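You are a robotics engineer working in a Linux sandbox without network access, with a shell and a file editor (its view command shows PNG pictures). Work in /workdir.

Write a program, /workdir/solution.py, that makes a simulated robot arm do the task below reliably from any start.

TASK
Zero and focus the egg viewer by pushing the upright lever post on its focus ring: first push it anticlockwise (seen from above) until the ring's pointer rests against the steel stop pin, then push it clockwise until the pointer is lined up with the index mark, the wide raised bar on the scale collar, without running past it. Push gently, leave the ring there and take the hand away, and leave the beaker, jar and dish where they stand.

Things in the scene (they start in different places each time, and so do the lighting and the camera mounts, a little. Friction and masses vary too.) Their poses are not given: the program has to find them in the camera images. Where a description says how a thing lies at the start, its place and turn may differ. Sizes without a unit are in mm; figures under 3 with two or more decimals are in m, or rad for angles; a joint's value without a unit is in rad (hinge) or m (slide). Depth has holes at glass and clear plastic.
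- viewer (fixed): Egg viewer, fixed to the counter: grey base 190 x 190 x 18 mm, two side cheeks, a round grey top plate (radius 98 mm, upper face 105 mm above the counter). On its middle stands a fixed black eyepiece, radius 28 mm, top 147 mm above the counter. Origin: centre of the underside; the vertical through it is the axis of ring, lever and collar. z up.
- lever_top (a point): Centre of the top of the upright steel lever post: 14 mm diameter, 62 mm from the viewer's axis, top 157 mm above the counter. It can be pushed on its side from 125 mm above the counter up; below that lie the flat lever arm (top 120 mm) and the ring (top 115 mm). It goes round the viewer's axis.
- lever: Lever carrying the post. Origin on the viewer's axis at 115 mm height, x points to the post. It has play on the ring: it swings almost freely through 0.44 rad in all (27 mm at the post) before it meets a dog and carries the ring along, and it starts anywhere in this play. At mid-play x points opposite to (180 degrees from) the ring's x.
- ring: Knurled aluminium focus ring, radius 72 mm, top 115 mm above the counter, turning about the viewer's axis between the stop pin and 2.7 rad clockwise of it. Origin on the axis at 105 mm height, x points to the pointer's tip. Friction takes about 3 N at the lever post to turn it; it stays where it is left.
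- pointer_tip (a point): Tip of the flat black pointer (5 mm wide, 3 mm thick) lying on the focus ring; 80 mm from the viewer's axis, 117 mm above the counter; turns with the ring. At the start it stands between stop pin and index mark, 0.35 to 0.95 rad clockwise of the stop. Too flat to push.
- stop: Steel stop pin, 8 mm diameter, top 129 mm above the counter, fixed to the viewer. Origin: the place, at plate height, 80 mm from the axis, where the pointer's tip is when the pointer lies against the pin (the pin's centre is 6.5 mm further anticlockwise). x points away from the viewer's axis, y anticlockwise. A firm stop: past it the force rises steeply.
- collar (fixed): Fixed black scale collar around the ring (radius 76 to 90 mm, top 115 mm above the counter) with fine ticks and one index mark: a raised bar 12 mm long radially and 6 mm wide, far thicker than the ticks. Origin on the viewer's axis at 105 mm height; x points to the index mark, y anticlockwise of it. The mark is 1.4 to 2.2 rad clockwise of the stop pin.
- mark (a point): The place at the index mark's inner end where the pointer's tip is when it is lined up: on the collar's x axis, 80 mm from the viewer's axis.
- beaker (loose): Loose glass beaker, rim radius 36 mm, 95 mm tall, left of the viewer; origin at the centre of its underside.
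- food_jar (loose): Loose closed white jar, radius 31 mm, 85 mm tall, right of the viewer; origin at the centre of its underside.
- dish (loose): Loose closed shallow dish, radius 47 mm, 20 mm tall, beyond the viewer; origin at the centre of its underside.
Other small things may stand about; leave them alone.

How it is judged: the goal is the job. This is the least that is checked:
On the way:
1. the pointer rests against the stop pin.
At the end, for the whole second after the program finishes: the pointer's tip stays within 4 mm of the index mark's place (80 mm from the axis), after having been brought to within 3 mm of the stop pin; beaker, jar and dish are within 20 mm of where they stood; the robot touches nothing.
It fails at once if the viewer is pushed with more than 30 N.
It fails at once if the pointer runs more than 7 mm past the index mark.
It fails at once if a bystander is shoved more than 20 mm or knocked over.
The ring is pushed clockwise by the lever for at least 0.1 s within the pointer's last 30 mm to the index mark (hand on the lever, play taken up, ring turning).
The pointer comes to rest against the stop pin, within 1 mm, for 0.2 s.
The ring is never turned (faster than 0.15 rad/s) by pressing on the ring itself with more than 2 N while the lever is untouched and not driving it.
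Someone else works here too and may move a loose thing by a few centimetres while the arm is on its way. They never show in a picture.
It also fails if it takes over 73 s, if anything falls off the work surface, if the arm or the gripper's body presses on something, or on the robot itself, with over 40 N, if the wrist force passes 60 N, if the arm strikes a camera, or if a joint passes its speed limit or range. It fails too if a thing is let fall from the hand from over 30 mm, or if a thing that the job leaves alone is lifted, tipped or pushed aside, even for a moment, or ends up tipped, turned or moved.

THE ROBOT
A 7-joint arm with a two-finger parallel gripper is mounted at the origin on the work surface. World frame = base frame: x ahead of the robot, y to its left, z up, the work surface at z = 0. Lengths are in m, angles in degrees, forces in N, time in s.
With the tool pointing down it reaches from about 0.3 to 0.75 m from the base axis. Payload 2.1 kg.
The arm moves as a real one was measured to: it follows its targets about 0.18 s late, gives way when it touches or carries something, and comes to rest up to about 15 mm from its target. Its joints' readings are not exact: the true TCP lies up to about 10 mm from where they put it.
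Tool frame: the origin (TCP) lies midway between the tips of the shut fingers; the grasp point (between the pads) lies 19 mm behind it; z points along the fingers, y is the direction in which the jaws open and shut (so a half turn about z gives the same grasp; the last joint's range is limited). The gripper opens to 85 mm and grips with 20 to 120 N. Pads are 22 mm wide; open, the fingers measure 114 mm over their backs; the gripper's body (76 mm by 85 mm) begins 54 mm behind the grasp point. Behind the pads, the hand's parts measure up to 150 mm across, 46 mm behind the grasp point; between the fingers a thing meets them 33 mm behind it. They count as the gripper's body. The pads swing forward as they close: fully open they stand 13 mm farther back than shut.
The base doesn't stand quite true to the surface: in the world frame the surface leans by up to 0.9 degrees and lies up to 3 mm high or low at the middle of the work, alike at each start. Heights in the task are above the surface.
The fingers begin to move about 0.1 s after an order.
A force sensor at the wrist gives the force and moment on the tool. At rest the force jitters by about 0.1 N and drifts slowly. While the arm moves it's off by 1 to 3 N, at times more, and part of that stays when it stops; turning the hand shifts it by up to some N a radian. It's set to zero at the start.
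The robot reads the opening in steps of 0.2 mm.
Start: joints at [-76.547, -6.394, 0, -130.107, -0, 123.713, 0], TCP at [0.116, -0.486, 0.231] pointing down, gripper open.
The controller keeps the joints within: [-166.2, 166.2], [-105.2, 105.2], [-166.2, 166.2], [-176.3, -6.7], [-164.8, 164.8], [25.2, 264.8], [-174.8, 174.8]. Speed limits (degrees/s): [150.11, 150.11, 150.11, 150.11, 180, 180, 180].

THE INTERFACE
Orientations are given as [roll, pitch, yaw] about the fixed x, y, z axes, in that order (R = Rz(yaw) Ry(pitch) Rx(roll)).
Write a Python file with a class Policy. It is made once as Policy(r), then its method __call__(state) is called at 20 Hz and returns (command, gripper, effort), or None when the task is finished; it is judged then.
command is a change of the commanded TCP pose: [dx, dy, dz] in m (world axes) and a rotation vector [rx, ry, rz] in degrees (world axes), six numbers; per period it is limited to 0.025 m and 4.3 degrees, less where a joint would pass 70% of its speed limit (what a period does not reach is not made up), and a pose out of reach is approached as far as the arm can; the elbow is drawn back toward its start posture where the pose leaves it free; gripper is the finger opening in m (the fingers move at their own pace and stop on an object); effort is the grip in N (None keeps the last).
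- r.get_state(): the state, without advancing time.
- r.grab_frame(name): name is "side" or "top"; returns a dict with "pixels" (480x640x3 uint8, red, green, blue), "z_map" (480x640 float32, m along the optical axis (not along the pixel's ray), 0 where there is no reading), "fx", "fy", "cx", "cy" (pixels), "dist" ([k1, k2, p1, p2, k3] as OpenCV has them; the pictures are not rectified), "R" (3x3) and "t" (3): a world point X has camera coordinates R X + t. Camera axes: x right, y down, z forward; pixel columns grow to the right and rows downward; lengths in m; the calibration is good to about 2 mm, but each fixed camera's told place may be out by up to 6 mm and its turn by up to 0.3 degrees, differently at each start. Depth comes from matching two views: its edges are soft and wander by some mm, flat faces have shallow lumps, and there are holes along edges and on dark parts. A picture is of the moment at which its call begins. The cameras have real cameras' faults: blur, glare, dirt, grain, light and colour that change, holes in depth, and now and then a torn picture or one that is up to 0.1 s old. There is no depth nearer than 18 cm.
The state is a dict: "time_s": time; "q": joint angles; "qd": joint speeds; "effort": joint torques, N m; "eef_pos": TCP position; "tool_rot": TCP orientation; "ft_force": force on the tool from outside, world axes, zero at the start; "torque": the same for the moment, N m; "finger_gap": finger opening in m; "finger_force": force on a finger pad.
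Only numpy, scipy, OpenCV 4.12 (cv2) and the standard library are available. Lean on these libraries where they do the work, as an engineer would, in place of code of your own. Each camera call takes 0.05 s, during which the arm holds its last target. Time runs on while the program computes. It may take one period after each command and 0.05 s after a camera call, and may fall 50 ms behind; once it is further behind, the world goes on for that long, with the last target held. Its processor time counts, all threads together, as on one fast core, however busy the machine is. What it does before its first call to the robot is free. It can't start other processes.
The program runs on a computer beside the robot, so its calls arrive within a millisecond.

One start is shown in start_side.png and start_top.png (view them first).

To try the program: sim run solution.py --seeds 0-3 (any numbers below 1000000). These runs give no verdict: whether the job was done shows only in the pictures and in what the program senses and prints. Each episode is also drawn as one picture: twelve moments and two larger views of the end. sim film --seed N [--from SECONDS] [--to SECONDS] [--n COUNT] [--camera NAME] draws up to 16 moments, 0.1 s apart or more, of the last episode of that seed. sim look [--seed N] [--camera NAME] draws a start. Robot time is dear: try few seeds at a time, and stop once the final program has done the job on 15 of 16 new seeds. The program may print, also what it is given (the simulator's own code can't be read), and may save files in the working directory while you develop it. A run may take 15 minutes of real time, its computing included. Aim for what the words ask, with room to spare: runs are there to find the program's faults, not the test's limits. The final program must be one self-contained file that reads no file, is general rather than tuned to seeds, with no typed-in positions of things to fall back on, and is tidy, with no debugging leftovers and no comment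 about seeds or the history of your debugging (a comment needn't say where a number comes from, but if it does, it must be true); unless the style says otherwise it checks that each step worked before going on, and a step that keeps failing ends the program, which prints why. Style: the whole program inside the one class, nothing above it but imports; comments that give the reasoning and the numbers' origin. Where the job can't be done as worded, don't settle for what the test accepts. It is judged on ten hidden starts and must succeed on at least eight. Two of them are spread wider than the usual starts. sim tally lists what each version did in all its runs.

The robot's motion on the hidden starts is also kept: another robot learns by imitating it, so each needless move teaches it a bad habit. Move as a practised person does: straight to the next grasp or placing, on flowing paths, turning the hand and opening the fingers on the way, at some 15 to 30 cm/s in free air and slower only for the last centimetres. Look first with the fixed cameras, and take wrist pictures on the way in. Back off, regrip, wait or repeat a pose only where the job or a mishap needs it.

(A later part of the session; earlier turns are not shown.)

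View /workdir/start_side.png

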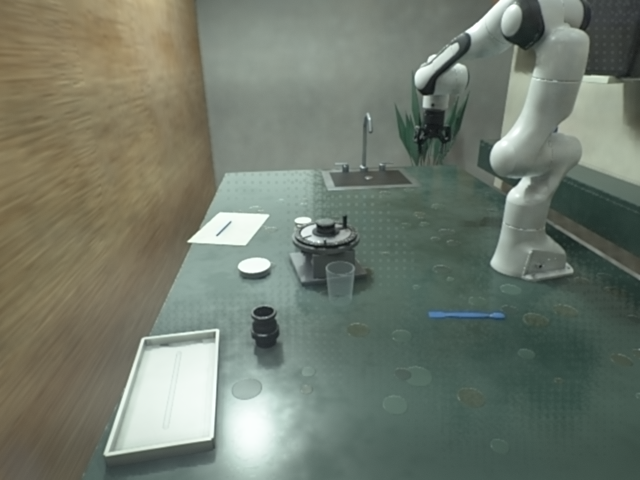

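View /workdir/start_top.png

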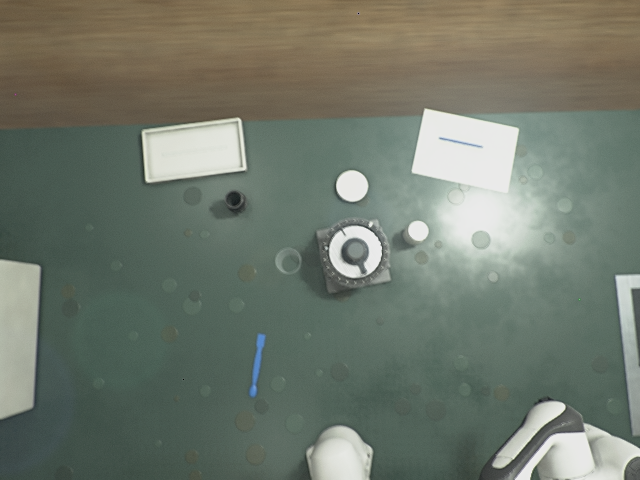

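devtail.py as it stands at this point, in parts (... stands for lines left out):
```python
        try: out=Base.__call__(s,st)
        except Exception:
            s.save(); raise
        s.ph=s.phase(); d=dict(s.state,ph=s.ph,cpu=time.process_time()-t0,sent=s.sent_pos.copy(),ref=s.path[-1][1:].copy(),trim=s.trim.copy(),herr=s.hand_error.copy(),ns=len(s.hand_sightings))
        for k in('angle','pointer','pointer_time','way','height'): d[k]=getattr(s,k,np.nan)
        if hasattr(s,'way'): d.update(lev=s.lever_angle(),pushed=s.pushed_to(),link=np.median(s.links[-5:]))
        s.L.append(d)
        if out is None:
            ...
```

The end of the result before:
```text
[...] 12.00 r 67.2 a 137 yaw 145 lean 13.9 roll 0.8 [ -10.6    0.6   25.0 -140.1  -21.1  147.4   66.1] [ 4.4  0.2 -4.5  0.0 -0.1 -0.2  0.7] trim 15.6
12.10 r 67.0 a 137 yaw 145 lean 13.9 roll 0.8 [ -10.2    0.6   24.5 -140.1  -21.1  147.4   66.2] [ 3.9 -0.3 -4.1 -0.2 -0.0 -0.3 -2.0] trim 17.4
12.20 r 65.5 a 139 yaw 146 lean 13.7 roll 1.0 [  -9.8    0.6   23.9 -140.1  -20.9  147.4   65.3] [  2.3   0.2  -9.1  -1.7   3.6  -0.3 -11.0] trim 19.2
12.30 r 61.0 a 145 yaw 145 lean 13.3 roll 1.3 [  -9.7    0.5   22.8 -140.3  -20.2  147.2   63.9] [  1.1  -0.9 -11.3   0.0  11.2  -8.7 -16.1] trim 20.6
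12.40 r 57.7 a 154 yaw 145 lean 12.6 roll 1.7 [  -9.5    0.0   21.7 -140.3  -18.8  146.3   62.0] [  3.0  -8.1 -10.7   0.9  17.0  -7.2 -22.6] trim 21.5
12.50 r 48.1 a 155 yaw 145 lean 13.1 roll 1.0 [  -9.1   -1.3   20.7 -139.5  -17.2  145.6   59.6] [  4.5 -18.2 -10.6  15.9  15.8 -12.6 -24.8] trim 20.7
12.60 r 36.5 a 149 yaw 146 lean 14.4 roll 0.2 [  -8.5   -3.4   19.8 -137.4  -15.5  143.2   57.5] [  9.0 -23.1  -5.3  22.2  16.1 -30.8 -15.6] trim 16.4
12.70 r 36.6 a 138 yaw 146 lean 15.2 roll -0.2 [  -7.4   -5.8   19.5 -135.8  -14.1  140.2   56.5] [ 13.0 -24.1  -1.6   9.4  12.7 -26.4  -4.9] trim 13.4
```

```bash
cd /workdir; cat > reg.py <<'E'
import pickle,glob,sys,numpy as np
from scipy.spatial.transform import Rotation as Rot
np.set_printoptions(precision=1,suppress=True,linewidth=220,floatmode='fixed')
for G in (1e9,10,4,2):
  A=[];b=[];an=[]
  for f in sorted(glob.glob('logs/*.log')):
    L,I=pickle.load(open(f,'rb')); t=np.array([l['time_s'] for l in L]); P=np.array([l['eef_pos'] for l in L])
    s=np.zeros(2); prev=None
    for l in L:
        a=l['angle']; er=np.array([np.cos(a),np.sin(a),0]); et=np.array([-er[1],er[0],0])
        w=l['ref']+.28*np.sin(np.radians(15))*er; rh=np.r_[w[:2],0]/np.hypot(*w[:2]); sh=np.array([-rh[1],rh[0],0])
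        if prev is not None: s=np.clip(s+G*np.array([(w-prev)@rh,(w-prev)@sh])/.006,-1,1)
        prev=w
        if 'push_to' not in l['ph'] or l['finger_force']>2.5: continue
        d=l['sent']-np.array([np.interp(l['time_s']+.2,t,P[:,k]) for k in range(3)])
        F=np.c_[s[0]*rh,s[1]*sh,l['way']*l['finger_force']*et,er,rh,sh,l['way']*et]
        for v in(er,et): A.append(v@F); b.append(v@d*1e3)
        an.append((np.degrees(a),l['way']))
  A=np.array(A);b=np.array(b);x=np.linalg.lstsq(A,b,rcond=None)[0]; r=b-A@x
  print(G,x,'radial std before %.1f after %.1f; tang %.1f'%(b[::2].std(),r[::2].std(),r[1::2].std()))
  if G==4:
    an=np.array(an)
    for lo in range(100,290,10):
        m=(an[:,1]<0)&(an[:,0]>lo)&(an[:,0]<lo+10)
        if m.any(): print(lo,'%.1f %.1f | tang %.1f %.1f'%(b[::2][m].mean(),r[::2][m].mean(),b[1::2][m].mean(),r[1::2][m].mean()))
E
python3 reg.py
cat > sv.py <<'E'
import pickle,glob,sys,numpy as np,cv2
from v2 import proj,polar
from scipy.spatial.transform import Rotation as Rot
rows=[]
for f in sorted(glob.glob('logs/*.log'))[-8:]:
    L,I=pickle.load(open(f,'rb')); F=sum([pickle.load(open(g,'rb')) for g in sorted(glob.glob(f[:-3]+'f*'))],[])
    S=[x for x in F if x[0]=='side']; c=S[0][3]; st=S[0][2]; im=np.mean([x[3]['pixels'] for x in S],0)
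    R=Rot.from_euler('xyz',st['tool_rot'],degrees=True).as_matrix(); p=st['eef_pos']+L[-1]['herr']+L[-1].get('bias',0)
    u=proj(c,I['base']+[0,0,.17]).astype(int); h=42; K=8
    im=cv2.resize(im[u[1]-h:u[1]+h,u[0]-h:u[0]+h].astype(np.float32),None,fx=K,fy=K,interpolation=cv2.INTER_CUBIC); im=(255*np.clip(im/np.percentile(im,97),0,1)**.8).astype(np.uint8)
    def dot(P,col):
        for q in proj(c,P): cv2.circle(im,tuple(((q-u+h+.5)*K).astype(int)),2,col,-1)
    dot(np.array([[x,y,z] for x in(-.011,.011) for y in(-.024,.024,-.031,.031) for z in(-.003,)])@R.T+p,(255,0,0))
    dot(polar(I['base'],[.028],np.arange(0,6.28,.4),.147+I['base'][2])[0],(0,255,0)); dot(polar(I['base'],[.072],np.arange(0,6.28,.2),.115+I['base'][2])[0],(0,255,0))
    rows.append(im)
cv2.imwrite('o.png',np.vstack([np.hstack(rows[i:i+2]) for i in range(0,len(rows)-1,2)])[...,::-1])
E
python3 sv.py
```

View /workdir/o.png

```text
1000000000.0 [ 4.6 -3.2  2.5  4.0 -2.0  1.9  7.2] radial std before 6.9 after 5.4; tang 5.2
10 [ 5.5 -3.4  2.4  4.5 -1.7  2.4  6.6] radial std before 6.9 after 5.1; tang 5.1
4 [ 6.9 -2.6  2.4  4.5 -1.5  2.7  4.9] radial std before 6.9 after 5.0; tang 5.1
100 -2.8 -6.4 | tang -21.8 -7.5
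110 1.3 -1.9 | tang -12.5 0.9
120 -4.7 -7.0 | tang -19.2 -5.3
130 -2.3 -3.7 | tang -20.3 -7.7
140 2.1 1.7 | tang -15.7 -4.1
150 2.3 2.3 | tang -11.4 -0.5
160 9.9 8.3 | tang -7.9 1.9
170 13.2 5.4 | tang -5.4 3.4
180 15.0 2.4 | tang -6.0 3.8
190 14.3 1.9 | tang -8.6 3.0
200 11.4 0.1 | tang -12.2 0.1
210 9.8 -0.6 | tang -13.4 -0.3
220 8.7 -0.1 | tang -14.8 -1.2
230 5.0 -2.6 | tang -15.0 -0.4
240 -0.0 -4.5 | tang -12.5 3.8
250 -1.3 -2.5 | tang -15.4 -1.6
260 1.1 2.6 | tang -11.1 3.5
270 0.2 2.6 | tang -10.8 3.6
280 -7.5 -4.3 | tang -5.7 10.0
2 [ 8.4 -1.6  2.5  4.2 -1.3  2.6  3.2] radial std before 6.9 after 4.8; tang 5.0
```

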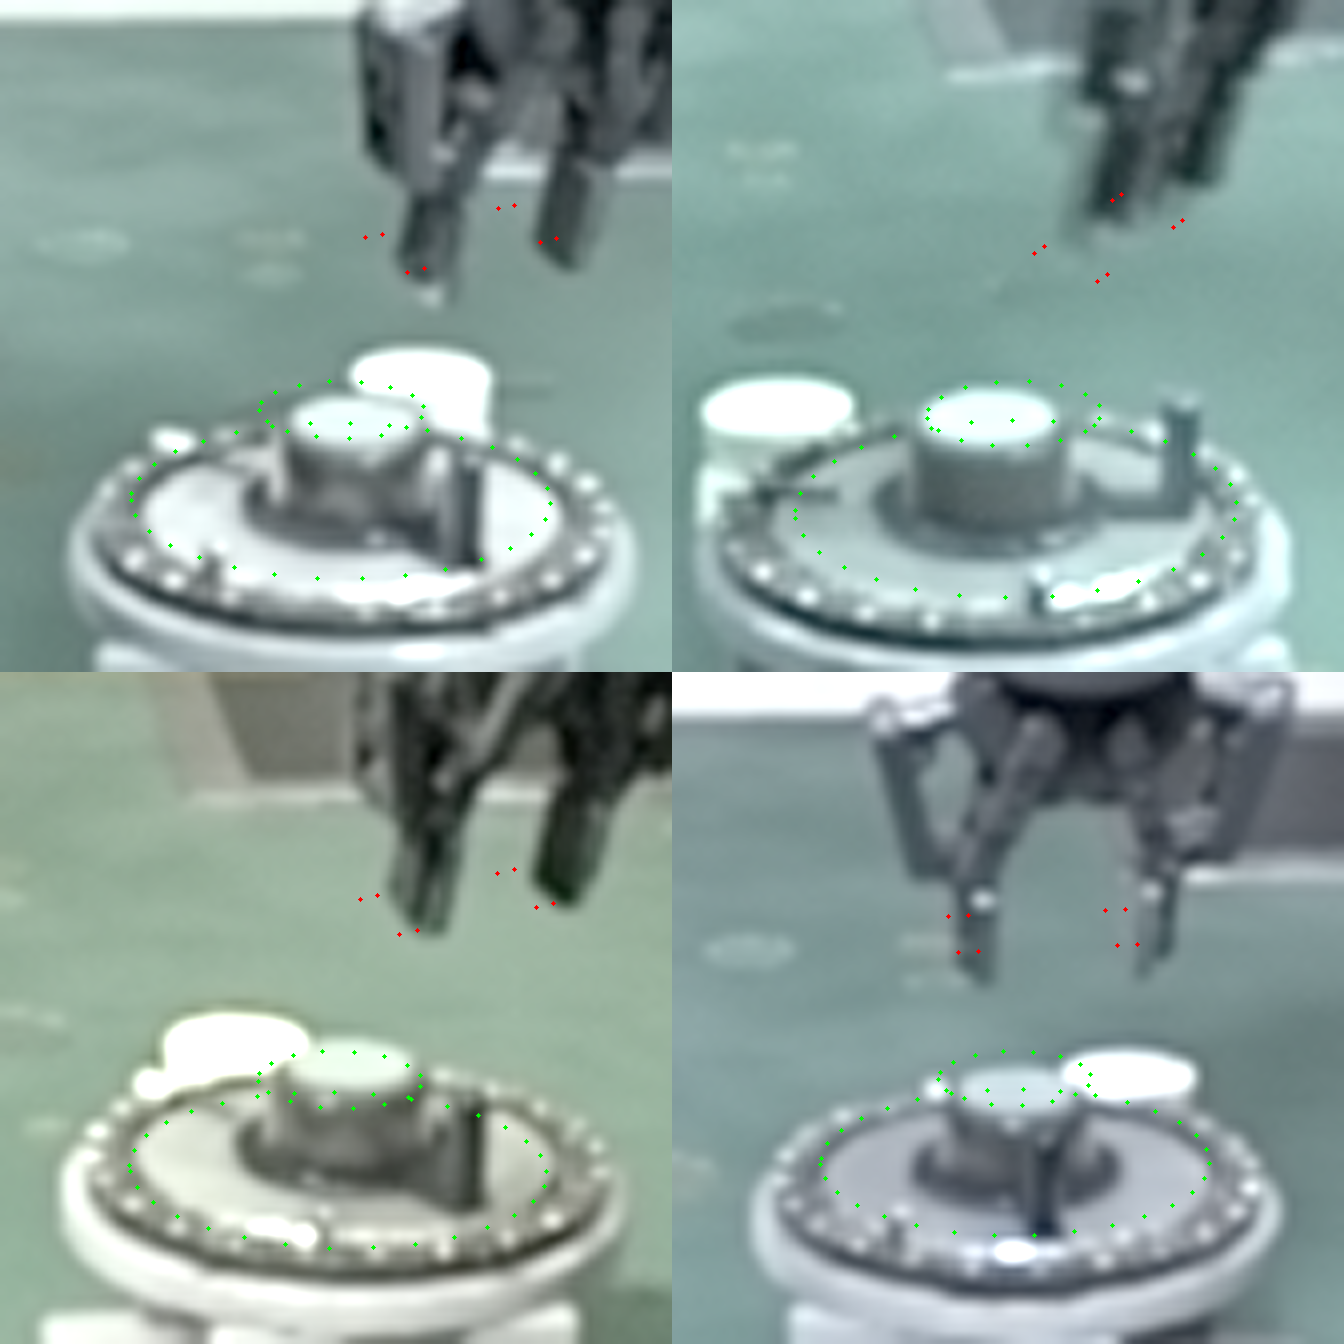

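```bash
cd /workdir; python3 - <<'E'
s=open('solution.py').read()
def rep(a,b):
    global s
    assert s.count(a)==1,a
    s=s.replace(a,b)
def between(a,b,new):
    global s
    i=s.index(a); j=s.index(b,i); s=s[:i]+new+s[j:]
rep('''    CAP_R, CAP_BEHIND = 0.0338, 0.353
''','''    CAP_R, CAP_BEHIND = 0.0338, 0.353
    # The hand hangs slightly askew of what the joints say, which the cap cannot show. These
    # are the means of trial pushes: the fingertips' offset in x and y, and the pad's give.
    TIP_OFFSET, PAD_GIVE = (-0.004, 0.0025), 0.0017
''')
rep('''    # The hand leans outward, which keeps the wrist out of the camera's view of the pointer.
    LEAN = np.radians(15)
    PUSH_Z = 0.138      # fingertips: 18 mm above the lever arm, 19 mm down the post
''','''    # The hand leans back toward the robot, which keeps the wrist out of the camera's view of
    # the pointer. The lean stays the same all the way round, so only the last joint spins.
    LEAN = np.radians(12)
    PUSH_Z = 0.139      # fingertips: 19 mm above the lever arm, 18 mm down the post
''')
rep("0.2, 0.5, 2.5, 0.03","0.2, 0.7, 3.5, 0.03")
rep('''        self.hand_sightings = []
''','''        self.hand_sightings = []
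        self.touch = np.array([*self.TIP_OFFSET, self.PAD_GIVE])   # refined while pushing
        self.touch_cov = np.diag([0.003, 0.003, 0.001]) ** 2
''')
rep('''            yield from self.push_to_stop()
            yield from self.push_to_mark()
''','''            yield from self.persist(self.push_to_stop)
            yield from self.persist(self.push_to_mark)
''')
between('''        for _ in range(3):
            if (yield from self.sink()):''','    def sink','''        yield from self.engage()

    def persist(self, push):
        """See a push through, taking a new hold if the pad slips off the post or wedges."""
        for tries_left in (2, 1, 0):
            if (yield from push()):
                return
            if tries_left:
                yield from self.withdraw()
                # The lever may now be anywhere in its play: aim at the middle, jaws wide.
                self.gap = 0.07
                self.angle = self.nearest(self.pointer + np.pi, self.angle)
                yield from self.engage()
        raise RuntimeError("the finger keeps losing the lever post, or is blocked")

    def engage(self):
        """Sink round the post; if a finger lands on it, rise and try with the jaws wider."""
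        for _ in range(3):
            self.engaged = True
            if (yield from self.sink()):
                return
            yield from self.rise(self.CLEAR_Z)
            self.gap = min(self.gap + 0.018, 0.085)
        raise RuntimeError("the fingers could not be lowered round the lever post")

''')
rep('"""Fly to the post and sink round it; if a finger lands on it, rise and aim again."""','"""Fly straight to the post, turning the hand on the way, and sink round it."""')
rep('''            raise RuntimeError("the wrist was not seen, so the hand cannot be aimed")''','''            raise RuntimeError("the wrist was not seen, so the hand cannot be aimed")''')
between('    def push_to_stop','    def stays_put','''    def push_to_stop(self):
        """Push anticlockwise until the pointer stands still under a firm push. False on a slip."""
        self.start_push(+1)
        rate = 0.0
        lowest, highest = self.stop_range
        # Without a sighting of the pin, go slowly from the first place where it could be.
        expected = lowest if self.stop_seen is None else self.stop_seen
        while self.track():
            at_pin = self.stop_seen is not None and abs(self.pointer - self.stop_seen) < 0.06
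            # Away from the pin a firm push may be mere friction, so it takes a harder one.
            needed = self.FIRM if at_pin else self.HARD
            if self.state["finger_force"] > needed and (yield from self.stays_put(needed)):
                return lowest - 0.1 < self.pointer < highest + 0.1
            to_go = expected - self.pushed_to()
            rate = min(rate + 2 * self.dt, np.clip(2 * (to_go - 0.05), 0.15, 0.6))
            self.angle += rate * self.dt
            yield self.steer(*self.pose())
        return False

''')
between('    def push_to_mark','    def rise','''    def push_to_mark(self):
        """Push clockwise, ever slower, and let go as the pointer arrives. False on a slip."""
        self.start_push(-1)
        for _ in range(4):
            rate = 0.0
            # The arm runs on for about LAG after the push ends.
            while (to_go := self.pushed_to() - self.mark) > 0.002 + self.LAG * rate:
                if to_go < 0.15 and self.state["time_s"] > self.pointer_time + 1.5:
                    raise RuntimeError("the pointer is out of sight near the mark")
                rate = min(rate + 2 * self.dt, np.clip(1.5 * to_go, 0.07, 0.65))
                self.angle -= rate * self.dt
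                # At first the loop still holds the push against the stop; let that go.
                yield self.steer(*self.pose(), ease=self.trim[1] > 0.002)
                if not self.track() or (self.driving and self.state["finger_force"] > self.HARD):
                    return False
            # Check on the spot, where a little more is cheap to add.
            self.angle = self.hand_angle()
            readings = []
            for _ in range(3):
                yield self.steer(*self.pose(), ease=True)
                self.track()
                readings.append(self.pointer)
            if (np.median(readings) - self.mark) * self.TIP_R < 0.002:
                return True
        raise RuntimeError("the pointer keeps stopping short of the mark")

    def withdraw(self):
        """Open the jaws off the post, centre them on it and lift the hand clear."""
        self.gap = self.WIDE_GAP
        slack = self.PUSH_GAP / 2 - self.POST_R
        self.angle = self.hand_angle() - self.way * slack / self.POST_ORBIT
        yield from self.rise(self.CLEAR_Z + 0.02)

''')
rep('''        speed, deadline = 0.0, self.state["time_s"] + 3
''','''        if self.state["finger_force"] > self.FIRM:
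            self.trim[:] = 0   # wound up against an obstacle, it would fling the freed hand
        speed, deadline = 0.0, self.state["time_s"] + 3
''')
rep('''            yield self.steer(*self.pose(), ease=self.state["finger_force"] > self.DRIVING)
''','''            yield self.steer(*self.pose(), ease=self.state["finger_force"] > self.DRIVING)
        self.engaged = False
''')
rep('''        self.engaged = False            #''','''        self.way = 0                    # +1 pushing anticlockwise, -1 clockwise
        self.engaged = False            #''')
rep("def start_tracking","def start_push")
rep('''        self.way = way
''','''        self.way, self.gap = way, self.PUSH_GAP
''')
between('    def track','    # ------------------------------------------------------------------ the arm','''    def track(self):
        """Update hand and pointer from a picture. False if the hand is blocked or off the post."""
        frame = self.picture()
        self.sight_hand(frame)
        force, lever = self.state["finger_force"], self.lever_angle()
        # Force on a pad drives the ring only if it is the pushing pad, at the end of the play.
        self.driving = force > self.DRIVING and abs(lever + self.links[0] - self.pointer) < 0.3
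        seen = self.find_pointer(frame, self.pointer, 0.3)
        if seen is not None:
            self.pointer, self.pointer_time = seen, self.state["time_s"]
            if self.driving:
                self.links.append(seen - lever)
                if force < self.FIRM:
                    self.learn_by_touch(lever, self.links[-1] - self.links[0])
        elif self.driving:
            self.pointer = self.pushed_to()
        self.tick()
        if self.state["time_s"] > 60:
            raise RuntimeError("time is running out")
        blocked = force > 8 or abs(self.angle - self.hand_angle()) > 0.45
        return not blocked and self.way * (self.pushed_to() - self.pointer) < 0.3

    def learn_by_touch(self, lever, surplus):
        """Kalman update of the fingertips' offset from how far the pointer leads the hand.

        One reading tells the offset along the orbit only; as the hand goes round, they add up
        to the offset across it too, which is what keeps the post on the 22 mm pad.
        """
        sensitivity = np.array([-np.sin(lever), np.cos(lever), -self.way])
        spread = self.touch_cov @ sensitivity
        gain = spread / (sensitivity @ spread + 0.003 ** 2)
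        self.touch += gain * np.clip(surplus * self.POST_ORBIT, -0.005, 0.005)
        self.touch_cov -= np.outer(gain, spread)

''')
between('    def pose','    def hand_rot','''    def pose(self):
        """TCP pose with the jaws across the post's orbit at self.angle and self.height."""
        out = np.array([np.cos(self.angle), np.sin(self.angle), 0])
        up = np.array([0, 0, 1])
        ahead = np.r_[self.base[:2], 0] / np.linalg.norm(self.base[:2])
        z = np.sin(self.LEAN) * ahead - np.cos(self.LEAN) * up
        x = np.cross(np.cross(up, out), z)
        x /= np.linalg.norm(x)
        # The tips stand a little ahead, so that the middle of the contact is on the orbit.
        pos = (self.base + self.POST_ORBIT * out + self.height * up
               + (self.CONTACT_Z - self.PUSH_Z) * np.tan(self.LEAN) * ahead)
        return pos, Rotation.from_matrix(np.column_stack([x, np.cross(z, x), z]))

    def hand_pos(self):
        """The TCP's true place, as far as sight and touch tell."""
        return self.state["eef_pos"] + self.hand_error + np.r_[self.touch[:2], 0]

''')
between('    def hand_angle','    def tick','''    def pad_centre(self):
        """The point between the pads at the contact's height, from the viewer's foot."""
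        return self.hand_pos() - self.base - self.hand_rot().apply([0, 0, self.CONTACT_Z - self.PUSH_Z])

    def hand_angle(self):
        x, y, _ = self.pad_centre()
        return self.nearest(np.arctan2(y, x), self.angle)

    def lever_angle(self):
        """Angle of a post that lies against the pushing pad."""
        across = self.hand_rot().apply([0, 1, 0])
        # A leaning pad touches sooner, with its tip or on the post's top edge.
        slack = (self.state["finger_gap"] / 2 - self.POST_R + self.touch[2]
                 - abs(across[2]) * (self.CONTACT_Z - self.PUSH_Z))
        aside = self.pad_centre()[:2] @ across[:2] - self.way * slack
        facing = self.nearest(np.arctan2(-across[0], across[1]), self.angle)
        return facing + np.arcsin(np.clip(aside / self.POST_ORBIT, -1, 1))

''')
rep('''        move = pos - self.hand_error + rot.apply(self.trim + self.KP * error) - self.sent_pos
''','''        target = pos + rot.apply(self.trim + self.KP * error)
        move = target - (self.hand_pos() - self.state["eef_pos"]) - self.sent_pos
''')
open('solution.py','w').write(s)
s=open('devtail.py').read()
s=s.replace("herr=s.hand_error.copy(),","herr=s.hand_pos()-s.state['eef_pos'],touch=s.touch.copy(),pad=s.pad_centre() if hasattr(s,'base') else np.zeros(3),").replace("if hasattr(s,'way'):","if s.way:")
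open('devtail.py','w').write(s)
s=open('show.py').read()
s=s.replace("p=l['eef_pos']+l['herr']-I['base'];","p=l['pad']-[0,0,.009];").replace("l['ns'],","l['ns'],l['touch']*1e3,")
open('show.py','w').write(s)
E
mv logs/* old/; sh go.sh 1-2; for f in logs/*.log; do python3 show.py $f > $f.txt; done; cat $(ls logs/*.txt|head -1)
```

```text
seed 1: ran (15.88 s, 0.08 s of it while the program computed)
  peaks (forces smoothed over 0.04 s; joint_speed as a share of its limit): {'wrist_N': 8.91, 'joint_speed': 0.26}
  printed:
    Done: zeroed at the stop, pointer +0.0 mm short of the mark.
    1799218066_17880 [0.5527 0.0613 0.0049]
seed 2: ran (15.57 s, 0.07 s of it while the program computed)
  peaks (forces smoothed over 0.04 s; joint_speed as a share of its limit): {'wrist_N': 10.15, 'joint_speed': 0.27}
  printed:
    Done: zeroed at the stop, pointer +0.8 mm short of the mark.
    1799218067_17881 [ 5.965e-01 -9.300e-02  5.000e-04]
seed 1 drawn, picture: /workdir/pics/film_16_1.png
seed 2 drawn, picture: /workdir/pics/film_16_2.png
2 run
{'lever': np.float64(228.89663915476388), 'mark': np.float64(-17.566465080412925), 'stop_range': array([62.9, 97.3])} 89.29016371148695
 0.25 addle_post r 701.0 z 227.3 a  231.1 ref  228.9 ff 0.0 ptr   42.9 push    0.0 link    0.0   trim [ 0.9 -1.5  0.0] he [-4.0  2.5  0.0] 0 [-4.0  2.5  1.7] cpu 117
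 0.50 addle_post r 690.6 z 227.0 a  231.7 ref  228.9 ff 0.0 ptr   42.9 push    0.0 link    0.0   trim [ 0.8 -5.0  0.3] he [-4.0  2.5  0.0] 0 [-4.0  2.5  1.7] cpu 0
 0.75 addle_post r 642.3 z 221.0 a  232.4 ref  228.9 ff 0.0 ptr   42.9 push    0.0 link    0.0   trim [-8.1 -5.8 -1.5] he [-4.0  2.5  0.0] 0 [-4.0  2.5  1.7] cpu 0
 1.00 addle_post r 564.7 z 223.6 a  231.5 ref  228.9 ff 0.0 ptr   42.9 push    0.0 link    0.0   trim [-12.6  -7.7  -1.8] he [-4.0  2.5  0.0] 0 [-4.0  2.5  1.7] cpu 0
 1.25 addle_post r 496.5 z 218.1 a  230.9 ref  228.9 ff 0.0 ptr   42.9 push    0.0 link    0.0   trim [-10.9  -6.0   1.3] he [-4.0  2.5  0.0] 0 [-4.0  2.5  1.7] cpu 0
 1.50 addle_post r 429.4 z 209.9 a  231.1 ref  228.9 ff 0.0 ptr   42.9 push    0.0 link    0.0   trim [-7.1 -7.9 -0.7] he [-4.0  2.5  0.0] 0 [-4.0  2.5  1.7] cpu 0
 1.75 addle_post r 356.3 z 211.3 a  231.0 ref  228.9 ff 0.0 ptr   42.9 push    0.0 link    0.0   trim [-5.9 -8.0 -1.0] he [-4.0  2.5  0.0] 0 [-4.0  2.5  1.7] cpu 0
 2.00 addle_post r 291.0 z 209.0 a  230.1 ref  228.9 ff 0.0 ptr   42.9 push    0.0 link    0.0   trim [-2.7 -7.2  1.4] he [-4.0  2.5  0.0] 0 [-4.0  2.5  1.7] cpu 1
 2.25 addle_post r 223.3 z 201.9 a  228.7 ref  228.9 ff 0.0 ptr   42.9 push    0.0 link    0.0   trim [ 4.5 -4.3  3.9] he [-4.0  2.5  0.0] 0 [-4.0  2.5  1.7] cpu 0
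 2.65 addle_post r 125.1 z 198.6 a  227.6 ref  228.9 ff 0.0 ptr   42.9 push    0.0 link    0.0   trim [9.5 2.7 4.9] he [-6.0  4.7  1.0] 3 [-4.0  2.5  1.7] cpu 14
 2.75 addle_post r 108.5 z 197.9 a  226.7 ref  228.9 ff 0.0 ptr   42.9 push    0.0 link    0.0   trim [10.6  4.8  5.7] he [-7.2  6.1  1.7] 4 [-4.0  2.5  1.7] cpu 14
 2.85 addle_post r  92.8 z 196.9 a  226.8 ref  228.9 ff 0.0 ptr   42.9 push    0.0 link    0.0   trim [11.2  6.4  6.2] he [-7.9  6.8  2.0] 5 [-4.0  2.5  1.7] cpu 13
 2.95 addle_post r  78.6 z 194.2 a  228.0 ref  228.9 ff 0.0 ptr   42.9 push    0.0 link    0.0   trim [11.0  6.9  7.0] he [-8.4  7.3  2.3] 6 [-4.0  2.5  1.7] cpu 14
 3.05 addle_post r  67.3 z 189.3 a  229.7 ref  228.9 ff 0.0 ptr   42.9 push    0.0 link    0.0   trim [10.1  6.7  7.2] he [-8.6  7.5  2.4] 7 [-4.0  2.5  1.7] cpu 13
 3.15 ngage/sink r  59.7 z 182.9 a  230.7 ref  228.9 ff 0.0 ptr   42.9 push    0.0 link    0.0   trim [8.8 6.2 6.4] he [-8.8  7.6  2.4] 8 [-4.0  2.5  1.7] cpu 15
 3.25 ngage/sink r  56.2 z 176.5 a  230.3 ref  228.9 ff 0.0 ptr   42.9 push    0.0 link    0.0   trim [7.1 6.0 4.5] he [-8.9  7.7  2.4] 9 [-4.0  2.5  1.7] cpu 15
 3.35 ngage/sink r  55.3 z 172.4 a  229.9 ref  228.9 ff 0.0 ptr   42.9 push    0.0 link    0.0   trim [4.9 5.9 3.0] he [-9.0  7.7  2.3] 10 [-4.0  2.5  1.7] cpu 15
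 3.45 ngage/sink r  56.1 z 170.8 a  230.6 ref  228.9 ff 0.0 ptr   42.9 push    0.0 link    0.0   trim [2.9 5.4 2.6] he [-9.1  7.7  2.0] 11 [-4.0  2.5  1.7] cpu 15
 3.55 ngage/sink r  57.6 z 169.8 a  232.2 ref  228.9 ff 0.0 ptr   42.9 push    0.0 link    0.0   trim [1.1 4.2 3.6] he [-9.2  7.6  1.9] 12 [-4.0  2.5  1.7] cpu 21
 3.65 ngage/sink r  59.1 z 166.5 a  233.0 ref  228.9 ff 0.0 ptr   42.9 push    0.0 link    0.0   trim [-0.2  2.5  5.1] he [-9.3  7.6  1.8] 13 [-4.0  2.5  1.7] cpu 14
 3.75 ngage/sink r  60.1 z 159.6 a  232.1 ref  228.9 ff 0.0 ptr   42.9 push    0.0 link    0.0   trim [-1.1  1.2  6.2] he [-9.4  7.6  1.7] 14 [-4.0  2.5  1.7] cpu 13
 3.85 ngage/sink r  60.4 z 150.6 a  230.0 ref  228.9 ff 0.0 ptr   42.9 push    0.0 link    0.0   trim [-1.6  0.9  5.9] he [-9.5  7.6  1.5] 15 [-4.0  2.5  1.7] cpu 15
 3.95 ngage/sink r  60.4 z 142.6 a  228.4 ref  228.9 ff 0.0 ptr   42.9 push    0.0 link    0.0   trim [-2.0  1.3  4.8] he [-9.5  7.6  1.5] 16 [-4.0  2.5  1.7] cpu 13
 4.10 sh_to_stop r  60.8 z 136.4 a  228.5 ref  230.0 ff 0.0 ptr   42.9 push   19.4 link -192.6   trim [-2.2  1.7  3.6] he [-9.7  7.6  1.4] 18 [-4.0  2.5  1.7] cpu 31
 4.20 sh_to_stop r  61.5 z 135.9 a  229.3 ref  232.3 ff 0.0 ptr   42.9 push   20.2 link -192.6   trim [-2.2  1.9  2.5] he [-9.7  7.7  1.4] 19 [-4.0  2.5  1.7] cpu 16
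 4.30 sh_to_stop r  62.1 z 135.9 a  229.8 ref  235.8 ff 0.0 ptr   42.9 push   27.1 link -192.6   trim [-2.0  2.2  1.6] he [-9.8  7.7  1.3] 20 [-4.0  2.5  1.7] cpu 14
 4.40 sh_to_stop r  62.7 z 135.9 a  230.3 ref  239.2 ff 0.0 ptr   42.9 push   31.7 link -192.6   trim [-1.8  3.1  0.7] he [-9.8  7.7  1.3] 21 [-4.0  2.5  1.7] cpu 14
 4.50 sh_to_stop r  63.3 z 136.7 a  231.8 ref  242.6 ff 0.0 ptr   42.9 push   33.2 link -192.6   trim [-1.5  4.9  0.3] he [-9.8  7.8  1.3] 22 [-4.0  2.5  1.7] cpu 19
 4.60 sh_to_stop r  63.5 z 139.0 a  235.3 ref  246.1 ff 0.0 ptr   42.9 push   36.8 link -192.6   trim [-1.2  6.4  0.7] he [-9.8  7.8  1.3] 23 [-4.0  2.5  1.7] cpu 17
 4.70 sh_to_stop r  63.3 z 141.3 a  240.2 ref  249.5 ff 0.2 ptr   42.9 push   41.9 link -192.6   trim [-0.9  7.2  1.7] he [-9.8  7.8  1.2] 24 [-4.0  2.5  1.7] cpu 16
 4.80 sh_to_stop r  63.2 z 141.3 a  244.8 ref  253.0 ff 2.6 ptr   42.9 push   46.5 link -192.6   trim [-0.7  7.6  2.7] he [-9.8  7.8  1.2] 25 [-4.0  2.5  1.7] cpu 14
 4.90 sh_to_stop r  62.5 z 140.0 a  246.1 ref  256.4 ff 1.8 ptr   44.9 push   46.1 link -194.1   trim [-0.7  8.8  3.4] he [-11.2   8.6   1.2] 26 [-5.4  3.3  1.9] cpu 14
 5.00 sh_to_stop r  61.8 z 139.0 a  248.3 ref  259.8 ff 1.9 ptr   47.5 push   48.4 link -194.1   trim [-1.1 10.5  3.8] he [-11.7   8.8   1.2] 27 [-5.8  3.5  1.9] cpu 15
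 5.10 sh_to_stop r  61.9 z 139.1 a  252.1 ref  263.3 ff 1.9 ptr   50.6 push   52.4 link -193.9   trim [-1.4 12.0  4.3] he [-11.9   8.9   1.3] 28 [-6.1  3.6  2.0] cpu 16
 5.20 sh_to_stop r  62.3 z 139.4 a  257.1 ref  266.7 ff 1.9 ptr   55.5 push   57.6 link -193.7   trim [-1.4 13.0  4.7] he [-12.1   8.9   1.5] 29 [-6.2  3.6  2.0] cpu 19
 5.30 sh_to_stop r  62.9 z 139.7 a  262.6 ref  270.1 ff 1.8 ptr   60.9 push   63.0 link -193.7   trim [-1.1 13.3  5.0] he [-12.2   8.9   1.7] 30 [-6.4  3.5  2.0] cpu 15
 5.40 sh_to_stop r  63.1 z 139.7 a  267.6 ref  273.6 ff 1.7 ptr   66.4 push   68.4 link -193.4   trim [-0.7 12.9  5.3] he [-12.3   8.9   1.8] 31 [-6.5  3.5  2.0] cpu 14
 5.50 sh_to_stop r  63.0 z 139.5 a  271.6 ref  276.3 ff 1.6 ptr   71.2 push   72.7 link -193.2   trim [-0.3 12.4  5.4] he [-12.4   8.9   1.9] 32 [-6.5  3.5  2.0] cpu 21
 5.60 sh_to_stop r  62.5 z 139.0 a  274.9 ref  278.4 ff 1.5 ptr   75.0 push   76.0 link -193.1   trim [-0.1 11.9  5.4] he [-12.4   8.9   2.0] 33 [-6.5  3.4  2.0] cpu 17
 5.70 sh_to_stop r  62.0 z 138.5 a  277.4 ref  279.9 ff 1.5 ptr   78.1 push   78.8 link -192.8   trim [-0.0 11.5  5.2] he [-12.3   9.0   2.0] 34 [-6.5  3.5  2.0] cpu 14
 5.80 sh_to_stop r  61.7 z 138.4 a  279.5 ref  281.0 ff 1.5 ptr   80.4 push   81.1 link -192.6   trim [-0.1 11.2  5.0] he [-12.3   9.1   2.0] 35 [-6.4  3.6  2.0] cpu 15
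 5.90 sh_to_stop r  61.5 z 138.5 a  281.3 ref  281.9 ff 1.4 ptr   82.4 push   83.2 link -192.3   trim [-0.3 10.7  4.8] he [-12.3   9.2   2.1] 36 [-6.4  3.6  2.0] cpu 14
 6.00 sh_to_stop r  61.4 z 138.6 a  282.5 ref  282.7 ff 1.4 ptr   83.8 push   84.4 link -192.3   trim [-0.5 10.2  4.6] he [-12.3   9.3   2.1] 37 [-6.3  3.7  2.0] cpu 13
 6.10 sh_to_stop r  61.2 z 138.6 a  283.4 ref  283.6 ff 1.4 ptr   85.0 push   85.3 link -192.2   trim [-0.8  9.6  4.4] he [-12.2   9.3   2.2] 38 [-6.3  3.8  2.0] cpu 15
 6.20 sh_to_stop r  61.1 z 138.8 a  283.9 ref  284.5 ff 1.4 ptr   85.6 push   85.9 link -192.2   trim [-1.1  9.2  4.3] he [-12.2   9.4   2.3] 39 [-6.2  3.8  2.0] cpu 14
 6.30 sh_to_stop r  60.9 z 138.7 a  284.4 ref  285.3 ff 1.4 ptr   86.1 push   86.4 link -192.2   trim [-1.4  8.9  4.2] he [-12.2   9.5   2.3] 40 [-6.2  3.9  2.0] cpu 14
 6.40 sh_to_stop r  60.8 z 138.6 a  284.9 ref  286.2 ff 1.4 ptr   86.7 push   86.9 link -192.2   trim [-1.9  8.7  4.1] he [-12.2   9.5   2.1] 41 [-6.2  4.0  2.0] cpu 15
 6.50 sh_to_stop r  60.7 z 138.5 a  285.6 ref  287.0 ff 1.4 ptr   87.3 push   87.7 link -192.2   trim [-2.3  8.6  4.0] he [-12.2   9.6   2.1] 42 [-6.2  4.0  2.0] cpu 16
 6.60 sh_to_stop r  60.6 z 138.4 a  286.4 ref  287.9 ff 1.4 ptr   87.9 push   88.4 link -192.2   trim [-2.8  8.6  3.9] he [-12.2   9.7   1.9] 43 [-6.1  4.0  2.0] cpu 14
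 6.70 sh_to_stop r  60.6 z 138.2 a  286.7 ref  288.8 ff 1.9 ptr   88.4 push   88.7 link -192.2   trim [-3.3  8.7  3.8] he [-12.2   9.7   1.8] 44 [-6.1  4.1  2.0] cpu 16
 6.80 sh_to_stop r  60.4 z 138.2 a  286.7 ref  289.6 ff 2.0 ptr   88.7 push   88.8 link -192.2   trim [-3.9  9.2  3.7] he [-12.1   9.7   1.8] 45 [-6.1  4.1  2.0] cpu 17
 6.90 sh_to_stop r  60.2 z 138.2 a  286.8 ref  290.5 ff 2.5 ptr   88.4 push   88.7 link -192.4   trim [-4.6  9.9  3.6] he [-12.2   9.7   1.8] 46 [-6.1  4.1  2.0] cpu 14
 7.00 sh_to_stop r  60.1 z 138.1 a  286.9 ref  291.3 ff 2.9 ptr   88.7 push   88.8 link -192.4   trim [-5.4 10.9  3.6] he [-12.1   9.7   1.7] 47 [-6.1  4.1  2.0] cpu 15
 7.10 /stays_put r  60.0 z 138.0 a  287.1 ref  291.3 ff 3.4 ptr   88.7 push   88.8 link -192.5   trim [-5.4 10.9  3.6] he [-12.1   9.7   1.7] 48 [-6.1  4.1  2.0] cpu 15
 7.20 /stays_put r  59.9 z 137.9 a  287.1 ref  291.3 ff 3.8 ptr   88.7 push   88.8 link -192.5   trim [-5.4 10.9  3.6] he [-12.1   9.7   1.6] 49 [-6.1  4.1  2.0] cpu 15
 7.30 /stays_put r  59.9 z 137.8 a  287.1 ref  291.3 ff 3.8 ptr   88.7 push   88.7 link -192.6   trim [-5.4 10.9  3.6] he [-12.2   9.7   1.6] 50 [-6.1  4.1  2.0] cpu 15
 7.40 /stays_put r  59.9 z 137.7 a  287.1 ref  291.3 ff 3.8 ptr   88.7 push   88.7 link -192.6   trim [-5.4 10.9  3.6] he [-12.2   9.7   1.5] 51 [-6.1  4.1  2.0] cpu 14
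 7.50 sh_to_mark r  59.8 z 137.7 a  287.1 ref  290.2 ff 3.8 ptr   88.7 push  125.7 link -167.4   trim [-6.2  5.0  3.6] he [-12.2   9.7   1.5] 52 [-6.1  4.1  2.0] cpu 14
 7.60 sh_to_mark r  60.0 z 137.8 a  287.0 ref  287.9 ff 3.5 ptr   88.7 push  125.6 link -167.4   trim [-6.9  2.7  3.6] he [-12.2   9.7   1.6] 53 [-6.1  4.1  2.0] cpu 14
 7.70 sh_to_mark r  60.1 z 137.8 a  286.9 ref  284.5 ff 3.2 ptr   88.7 push  125.5 link -167.4   trim [-7.5  1.6  3.5] he [-12.2   9.7   1.7] 54 [-6.1  4.1  2.0] cpu 16
 7.80 sh_to_mark r  62.1 z 137.4 a  286.3 ref  280.7 ff 0.3 ptr   88.7 push  124.8 link -167.4   trim [-7.4  2.4  3.2] he [-12.2   9.7   1.7] 55 [-6.1  4.1  2.0] cpu 15
 7.90 sh_to_mark r  67.6 z 137.6 a  286.2 ref  277.0 ff 0.1 ptr   88.7 push  124.5 link -167.4   trim [-5.6  0.7  2.6] he [-12.2   9.7   1.7] 56 [-6.1  4.1  2.0] cpu 13
 8.00 sh_to_mark r  71.7 z 137.7 a  285.7 ref  273.3 ff 0.0 ptr   88.4 push  124.3 link -167.4   trim [-2.6 -1.7  1.7] he [-12.2   9.7   1.7] 57 [-6.1  4.1  2.0] cpu 14
 8.10 sh_to_mark r  70.6 z 135.7 a  284.5 ref  269.6 ff 0.0 ptr   88.7 push  123.4 link -167.4   trim [-0.2 -4.9 -0.0] he [-12.2   9.8   1.8] 58 [-6.1  4.1  2.0] cpu 16
 8.20 sh_to_mark r  64.9 z 132.5 a  280.6 ref  265.8 ff 0.0 ptr   88.4 push  119.1 link -167.4   trim [ 0.4 -7.4 -2.8] he [-12.2   9.8   1.8] 59 [-6.1  4.1  2.0] cpu 15
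 8.30 sh_to_mark r  59.6 z 131.8 a  274.1 ref  262.1 ff 0.2 ptr   88.4 push  112.5 link -167.4   trim [-0.6 -8.3 -5.6] he [-12.2   9.8   1.8] 60 [-6.1  4.1  2.0] cpu 14
 8.40 sh_to_mark r  58.7 z 134.7 a  267.3 ref  258.4 ff 0.1 ptr   88.7 push  105.9 link -167.4   trim [-1.7 -8.3 -7.1] he [-12.2   9.8   1.9] 61 [-6.1  4.1  2.0] cpu 14
 8.50 sh_to_mark r  61.3 z 139.5 a  263.0 ref  254.7 ff 0.1 ptr   88.4 push  101.4 link -167.4   trim [-2.0 -8.6 -7.0] he [-12.2   9.8   1.9] 62 [-6.1  4.1  2.0] cpu 14
 8.60 sh_to_mark r  64.5 z 142.8 a  259.9 ref  250.9 ff 0.1 ptr   88.7 push   98.2 link -167.4   trim [-1.3 -9.5 -5.7] he [-12.2   9.8   1.9] 63 [-6.1  4.1  2.0] cpu 23
 8.70 sh_to_mark r  65.2 z 142.4 a  256.0 ref  247.2 ff 0.2 ptr   88.4 push   94.4 link -167.4   trim [ -0.3 -10.4  -4.4] he [-12.2   9.8   2.0] 64 [-6.1  4.1  2.0] cpu 15
 8.80 sh_to_mark r  63.1 z 139.8 a  252.1 ref  243.5 ff 2.5 ptr   88.4 push   90.5 link -167.4   trim [ -0.0 -10.9  -4.1] he [-12.2   9.8   2.0] 65 [-6.1  4.1  2.0] cpu 15
 8.90 sh_to_mark r  61.9 z 139.7 a  250.8 ref  239.8 ff 1.9 ptr   87.9 push   87.8 link -168.5   trim [ -0.3 -12.2  -4.1] he [-12.6  10.0   2.1] 66 [-6.5  4.3  1.6] cpu 15
 9.00 sh_to_mark r  61.3 z 139.9 a  248.5 ref  236.0 ff 1.9 ptr   86.4 push   84.8 link -169.1   trim [ -0.9 -14.1  -4.1] he [-12.8  10.1   2.2] 67 [-6.7  4.4  1.4] cpu 16
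 9.10 sh_to_mark r  61.1 z 140.0 a  244.5 ref  232.3 ff 2.0 ptr   83.3 push   80.8 link -169.0   trim [ -1.5 -15.8  -4.0] he [-13.0  10.2   2.2] 68 [-6.9  4.6  1.3] cpu 14
 9.20 sh_to_mark r  61.3 z 140.1 a  239.4 ref  228.6 ff 2.0 ptr   79.0 push   75.8 link -168.9   trim [ -2.0 -17.1  -3.8] he [-13.0  10.3   2.3] 69 [-7.0  4.7  1.2] cpu 14
 9.30 sh_to_mark r  61.5 z 140.1 a  233.8 ref  224.9 ff 1.9 ptr   73.5 push   70.3 link -168.9   trim [ -2.3 -17.7  -3.4] he [-13.1  10.4   2.3] 70 [-7.0  4.8  1.2] cpu 15
 9.40 sh_to_mark r  61.6 z 140.2 a  228.6 ref  221.1 ff 1.8 ptr   68.1 push   65.5 link -168.5   trim [ -2.5 -17.7  -3.0] he [-13.1  10.5   2.3] 71 [-7.1  4.9  1.1] cpu 15
 9.50 sh_to_mark r  61.6 z 140.2 a  224.4 ref  217.4 ff 1.7 ptr   63.5 push   61.4 link -168.5   trim [ -2.7 -17.6  -2.5] he [-13.1  10.6   2.3] 72 [-7.1  5.1  1.1] cpu 14
 9.60 sh_to_mark r  61.3 z 140.1 a  221.0 ref  213.7 ff 1.7 ptr   60.1 push   58.1 link -168.4   trim [ -2.9 -17.5  -2.1] he [-13.1  10.7   2.1] 73 [-7.1  5.2  1.1] cpu 13
 9.70 sh_to_mark r  61.0 z 140.0 a  217.9 ref  210.0 ff 1.8 ptr   57.2 push   55.1 link -168.4   trim [ -3.4 -17.7  -1.8] he [-13.1  10.7   2.0] 74 [-7.1  5.2  1.1] cpu 14
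 9.80 sh_to_mark r  60.7 z 139.9 a  214.5 ref  206.2 ff 1.9 ptr   54.1 push   52.1 link -168.1   trim [ -3.9 -18.0  -1.5] he [-13.0  10.7   2.0] 75 [-7.1  5.3  1.1] cpu 13
 9.90 sh_to_mark r  60.6 z 139.8 a  210.4 ref  202.5 ff 2.0 ptr   50.6 push   48.3 link -167.9   trim [ -4.4 -18.1  -1.3] he [-13.0  10.8   1.9] 76 [-7.2  5.4  1.1] cpu 14
10.00 sh_to_mark r  60.6 z 139.7 a  205.8 ref  198.8 ff 1.9 ptr   46.6 push   43.8 link -167.9   trim [ -4.9 -17.9  -1.0] he [-13.0  10.7   1.9] 77 [-7.2  5.4  1.1] cpu 16
10.10 sh_to_mark r  60.7 z 139.7 a  200.9 ref  195.1 ff 1.8 ptr   41.7 push   39.2 link -167.7   trim [ -5.3 -17.2  -0.8] he [-13.0  10.7   2.1] 78 [-7.1  5.4  1.1] cpu 15
10.20 sh_to_mark r  60.8 z 139.6 a  196.3 ref  191.3 ff 1.7 ptr   37.2 push   34.9 link -167.6   trim [ -5.7 -16.3  -0.6] he [-13.0  10.7   2.2] 79 [-7.1  5.4  1.1] cpu 14
10.30 sh_to_mark r  60.7 z 139.4 a  192.3 ref  187.6 ff 1.6 ptr   33.1 push   31.1 link -167.5   trim [ -6.0 -15.2  -0.4] he [-13.0  10.7   2.3] 80 [-7.1  5.4  1.1] cpu 15
10.40 sh_to_mark r  60.5 z 139.3 a  188.9 ref  183.9 ff 1.6 ptr   29.4 push   27.8 link -167.5   trim [ -6.5 -14.2  -0.3] he [-13.0  10.7   2.5] 81 [-7.1  5.4  1.1] cpu 15
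10.50 sh_to_mark r  60.4 z 139.4 a  185.7 ref  180.2 ff 1.6 ptr   26.6 push   24.7 link -167.5   trim [ -6.9 -13.4  -0.2] he [-13.0  10.6   2.6] 82 [-7.1  5.4  1.1] cpu 15
10.60 sh_to_mark r  60.4 z 139.5 a  182.3 ref  176.5 ff 1.6 ptr   23.4 push   21.6 link -167.4   trim [ -7.4 -12.7  -0.1] he [-13.0  10.6   2.7] 83 [-7.1  5.4  1.1] cpu 17
10.70 sh_to_mark r  60.5 z 139.7 a  178.4 ref  172.7 ff 1.6 ptr   19.7 push   17.6 link -167.3   trim [ -7.9 -12.0   0.1] he [-13.0  10.5   2.8] 84 [-7.2  5.4  1.1] cpu 24
10.80 sh_to_mark r  60.8 z 140.1 a  174.3 ref  169.0 ff 1.5 ptr   16.0 push   13.4 link -167.3   trim [ -8.3 -11.1   0.4] he [-13.0  10.5   2.9] 85 [-7.2  5.3  1.1] cpu 21
10.90 sh_to_mark r  61.3 z 140.6 a  170.3 ref  165.3 ff 1.3 ptr   11.7 push    9.3 link -167.2   trim [ -8.5 -10.1   0.9] he [-12.9  10.4   3.0] 86 [-7.2  5.3  1.0] cpu 17
11.00 sh_to_mark r  62.3 z 140.7 a  167.2 ref  161.7 ff 1.3 ptr    7.9 push    6.4 link -166.9   trim [-8.4 -9.4  1.5] he [-12.9  10.3   3.1] 87 [-7.2  5.2  1.0] cpu 19
11.10 sh_to_mark r  63.4 z 140.5 a  164.7 ref  158.5 ff 1.3 ptr    5.1 push    3.7 link -166.9   trim [-8.1 -9.1  2.2] he [-12.9  10.2   3.1] 88 [-7.2  5.2  1.0] cpu 14
11.20 sh_to_mark r  64.3 z 140.2 a  162.5 ref  155.6 ff 1.3 ptr    2.8 push    1.4 link -166.9   trim [-7.4 -9.5  2.9] he [-12.9  10.1   3.2] 89 [-7.2  5.1  1.0] cpu 15
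11.30 sh_to_mark r  65.4 z 139.5 a  160.2 ref  153.1 ff 1.3 ptr    0.5 push   -0.9 link -166.8   trim [ -6.3 -10.2   3.4] he [-12.9   9.9   3.2] 90 [-7.3  5.1  1.0] cpu 16
11.40 sh_to_mark r  65.9 z 139.1 a  157.6 ref  151.0 ff 1.4 ptr   -2.1 push   -3.5 link -166.7   trim [ -5.0 -11.0   3.8] he [-12.9   9.8   3.3] 91 [-7.3  5.0  1.0] cpu 16
11.50 sh_to_mark r  65.8 z 139.1 a  154.3 ref  149.4 ff 1.6 ptr   -5.2 push   -6.8 link -166.7   trim [ -3.8 -11.6   4.2] he [-12.9   9.8   3.3] 92 [-7.3  5.0  1.0] cpu 16
11.60 sh_to_mark r  66.0 z 139.1 a  151.0 ref  148.3 ff 1.6 ptr   -8.7 push  -10.3 link -166.7   trim [ -2.4 -11.6   4.5] he [-12.9   9.7   3.3] 93 [-7.3  4.9  1.0] cpu 14
11.70 sh_to_mark r  65.9 z 138.8 a  148.2 ref  147.7 ff 1.5 ptr  -11.8 push  -13.2 link -166.7   trim [ -1.0 -11.1   4.7] he [-12.9   9.6   3.3] 94 [-7.3  4.9  1.0] cpu 14
11.80 sh_to_mark r  65.5 z 138.0 a  146.5 ref  147.3 ff 1.4 ptr  -14.1 push  -15.0 link -166.7   trim [  0.2 -10.4   4.5] he [-12.9   9.6   3.2] 95 [-7.4  4.8  1.0] cpu 16
11.90 sh_to_mark r  64.8 z 137.2 a  145.7 ref  146.9 ff 1.4 ptr  -15.6 push  -15.8 link -166.7   trim [ 1.3 -9.6  4.1] he [-12.9   9.5   3.2] 96 [-7.4  4.8  1.0] cpu 17
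12.00 sh_to_mark r  64.2 z 136.8 a  145.5 ref  146.5 ff 1.3 ptr  -16.1 push  -15.9 link -166.7   trim [ 2.2 -9.0  3.4] he [-12.9   9.5   3.2] 97 [-7.4  4.8  1.0] cpu 15
12.10 sh_to_mark r  63.8 z 136.6 a  145.6 ref  146.1 ff 1.1 ptr  -16.1 push  -15.9 link -166.8   trim [ 3.0 -8.6  2.7] he [-12.9   9.5   3.2] 98 [-7.4  4.7  1.0] cpu 13
12.20 sh_to_mark r  63.7 z 136.7 a  145.6 ref  145.7 ff 1.0 ptr  -16.1 push  -16.0 link -166.9   trim [ 3.7 -8.4  2.0] he [-12.9   9.4   3.2] 99 [-7.4  4.7  1.0] cpu 14
12.30 sh_to_mark r  63.5 z 136.8 a  145.6 ref  145.3 ff 1.0 ptr  -16.1 push  -16.1 link -167.0   trim [ 4.4 -8.3  1.4] he [-12.9   9.4   3.2] 100 [-7.4  4.7  0.9] cpu 15
12.40 sh_to_mark r  63.3 z 136.8 a  145.5 ref  144.9 ff 1.1 ptr  -16.1 push  -16.1 link -167.0   trim [ 5.0 -8.3  0.8] he [-12.9   9.4   3.2] 101 [-7.4  4.7  0.9] cpu 17
12.50 sh_to_mark r  63.2 z 136.8 a  145.6 ref  144.5 ff 1.2 ptr  -15.8 push  -16.1 link -167.0   trim [ 5.5 -8.5  0.1] he [-12.9   9.4   3.1] 102 [-7.5  4.7  0.9] cpu 14
12.60 sh_to_mark r  63.1 z 136.7 a  145.5 ref  144.1 ff 1.3 ptr  -15.8 push  -16.1 link -167.0   trim [ 6.1 -8.9 -0.5] he [-12.9   9.3   3.0] 103 [-7.5  4.6  0.9] cpu 14
12.70 sh_to_mark r  63.0 z 136.7 a  145.5 ref  143.7 ff 1.5 ptr  -16.1 push  -16.1 link -167.0   trim [ 6.6 -9.4 -1.1] he [-12.9   9.3   3.0] 104 [-7.5  4.6  0.9] cpu 16
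12.80 sh_to_mark r  62.9 z 136.8 a  145.4 ref  143.3 ff 1.5 ptr  -16.1 push  -16.2 link -167.0   trim [  7.0 -10.0  -1.6] he [-13.0   9.3   2.9] 105 [-7.5  4.6  0.9] cpu 16
12.90 sh_to_mark r  62.9 z 136.8 a  144.9 ref  144.9 ff 1.5 ptr  -16.4 push  -16.7 link -166.9   trim [ 7.5 -4.2 -2.2] he [-13.0   9.3   2.9] 106 [-7.5  4.6  0.9] cpu 15
13.00 sh_to_mark r  62.9 z 136.8 a  144.3 ref  144.9 ff 1.3 ptr  -17.0 push  -17.2 link -166.9   trim [ 8.0 -1.9 -2.8] he [-13.0   9.3   2.9] 107 [-7.5  4.6  0.9] cpu 15
13.10 sh_to_mark r  61.8 z 137.2 a  144.7 ref  144.9 ff 0.2 ptr  -17.3 push  -16.8 link -166.9   trim [ 8.1 -0.8 -3.4] he [-12.9   9.3   2.9] 108 [-7.5  4.6  0.9] cpu 14
13.20 hdraw/rise r  59.4 z 138.5 a  144.9 ref  150.5 ff 0.0 ptr  -17.6 push  -16.7 link -166.9   trim [ 7.2 -0.9 -3.6] he [-12.9   9.3   2.9] 109 [-7.5  4.6  0.9] cpu 14
13.25 hdraw/rise r  58.4 z 139.0 a  145.1 ref  150.5 ff 0.0 ptr  -17.6 push  -16.6 link -166.9 * trim [ 6.6 -1.0 -3.7] he [-12.9   9.3   2.9] 109 [-7.5  4.6  0.9] cpu 0
13.30 hdraw/rise r  57.8 z 139.3 a  145.2 ref  150.5 ff 0.0 ptr  -17.6 push  -16.4 link -166.9 * trim [ 5.9 -1.2 -3.7] he [-12.9   9.3   2.9] 109 [-7.5  4.6  0.9] cpu 0
13.35 hdraw/rise r  57.4 z 139.7 a  145.5 ref  150.5 ff 0.0 ptr  -17.6 push  -13.3 link -166.9 * trim [ 5.1 -0.9 -4.0] he [-12.9   9.3   2.9] 109 [-7.5  4.6  0.9] cpu 0
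13.40 hdraw/rise r  57.0 z 140.6 a  145.5 ref  150.5 ff 0.0 ptr  -17.6 push   -9.7 link -166.9 * trim [ 4.3 -0.1 -4.7] he [-12.9   9.3   2.9] 109 [-7.5  4.6  0.9] cpu 0
13.45 hdraw/rise r  56.6 z 142.1 a  145.4 ref  150.5 ff 0.0 ptr  -17.6 push   -6.3 link -166.9 * trim [ 3.5  0.7 -5.6] he [-12.9   9.3   2.9] 109 [-7.5  4.6  0.9] cpu 0
13.50 hdraw/rise r  56.5 z 144.7 a  145.8 ref  150.5 ff 0.0 ptr  -17.6 push   -5.2 link -166.9 * trim [ 2.7  1.3 -6.7] he [-12.9   9.3   2.9] 109 [-7.5  4.6  0.9] cpu 0
13.55 hdraw/rise r  56.6 z 148.4 a  146.8 ref  150.5 ff 0.0 ptr  -17.6 push   -4.2 link -166.9 * trim [ 1.9  1.8 -8.1] he [-12.9   9.3   2.9] 109 [-7.5  4.6  0.9] cpu 0
13.60 hdraw/rise r  56.8 z 153.7 a  148.3 ref  150.5 ff 0.0 ptr  -17.6 push   -2.8 link -166.9 * trim [ 1.2  2.0 -9.5] he [-12.9   9.3   2.9] 109 [-7.5  4.6  0.9] cpu 0
13.65 hdraw/rise r  57.2 z 160.5 a  149.9 ref  150.5 ff 0.0 ptr  -17.6 push   -1.2 link -166.9 * trim [  0.6   1.9 -10.9] he [-12.9   9.3   2.9] 109 [-7.5  4.6  0.9] cpu 0
13.70 hdraw/rise r  57.8 z 168.9 a  151.4 ref  150.5 ff 0.0 ptr  -17.6 push    0.2 link -166.9 * trim [  0.1   1.6 -12.1] he [-12.9   9.3   2.9] 109 [-7.5  4.6  0.9] cpu 0
13.75 hdraw/rise r  58.5 z 178.3 a  152.3 ref  150.5 ff 0.0 ptr  -17.6 push    1.1 link -166.9 * trim [ -0.4   1.2 -12.9] he [-12.9   9.3   2.9] 109 [-7.5  4.6  0.9] cpu 0
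13.80 hdraw/rise r  59.2 z 188.4 a  152.6 ref  150.5 ff 0.0 ptr  -17.6 push    1.5 link -166.9 * trim [ -0.8   0.7 -13.3] he [-12.9   9.3   2.9] 109 [-7.5  4.6  0.9] cpu 0
13.85 hdraw/rise r  59.9 z 198.4 a  152.4 ref  150.5 ff 0.0 ptr  -17.6 push    1.3 link -166.9 * trim [ -1.2   0.3 -13.1] he [-12.9   9.3   2.9] 109 [-7.5  4.6  0.9] cpu 0
13.90 hdraw/rise r  60.8 z 207.5 a  151.9 ref  150.5 ff 0.0 ptr  -17.6 push    0.9 link -166.9 * trim [ -1.6   0.1 -12.4] he [-12.9   9.3   2.9] 109 [-7.5  4.6  0.9] cpu 0
14.05 hdraw/rise r  63.2 z 222.8 a  150.6 ref  150.5 ff 0.0 ptr  -17.6 push   -0.5 link -166.9 * trim [ -1.6   0.1 -12.4] he [-12.9   9.3   2.9] 109 [-7.5  4.6  0.9] cpu 29
```

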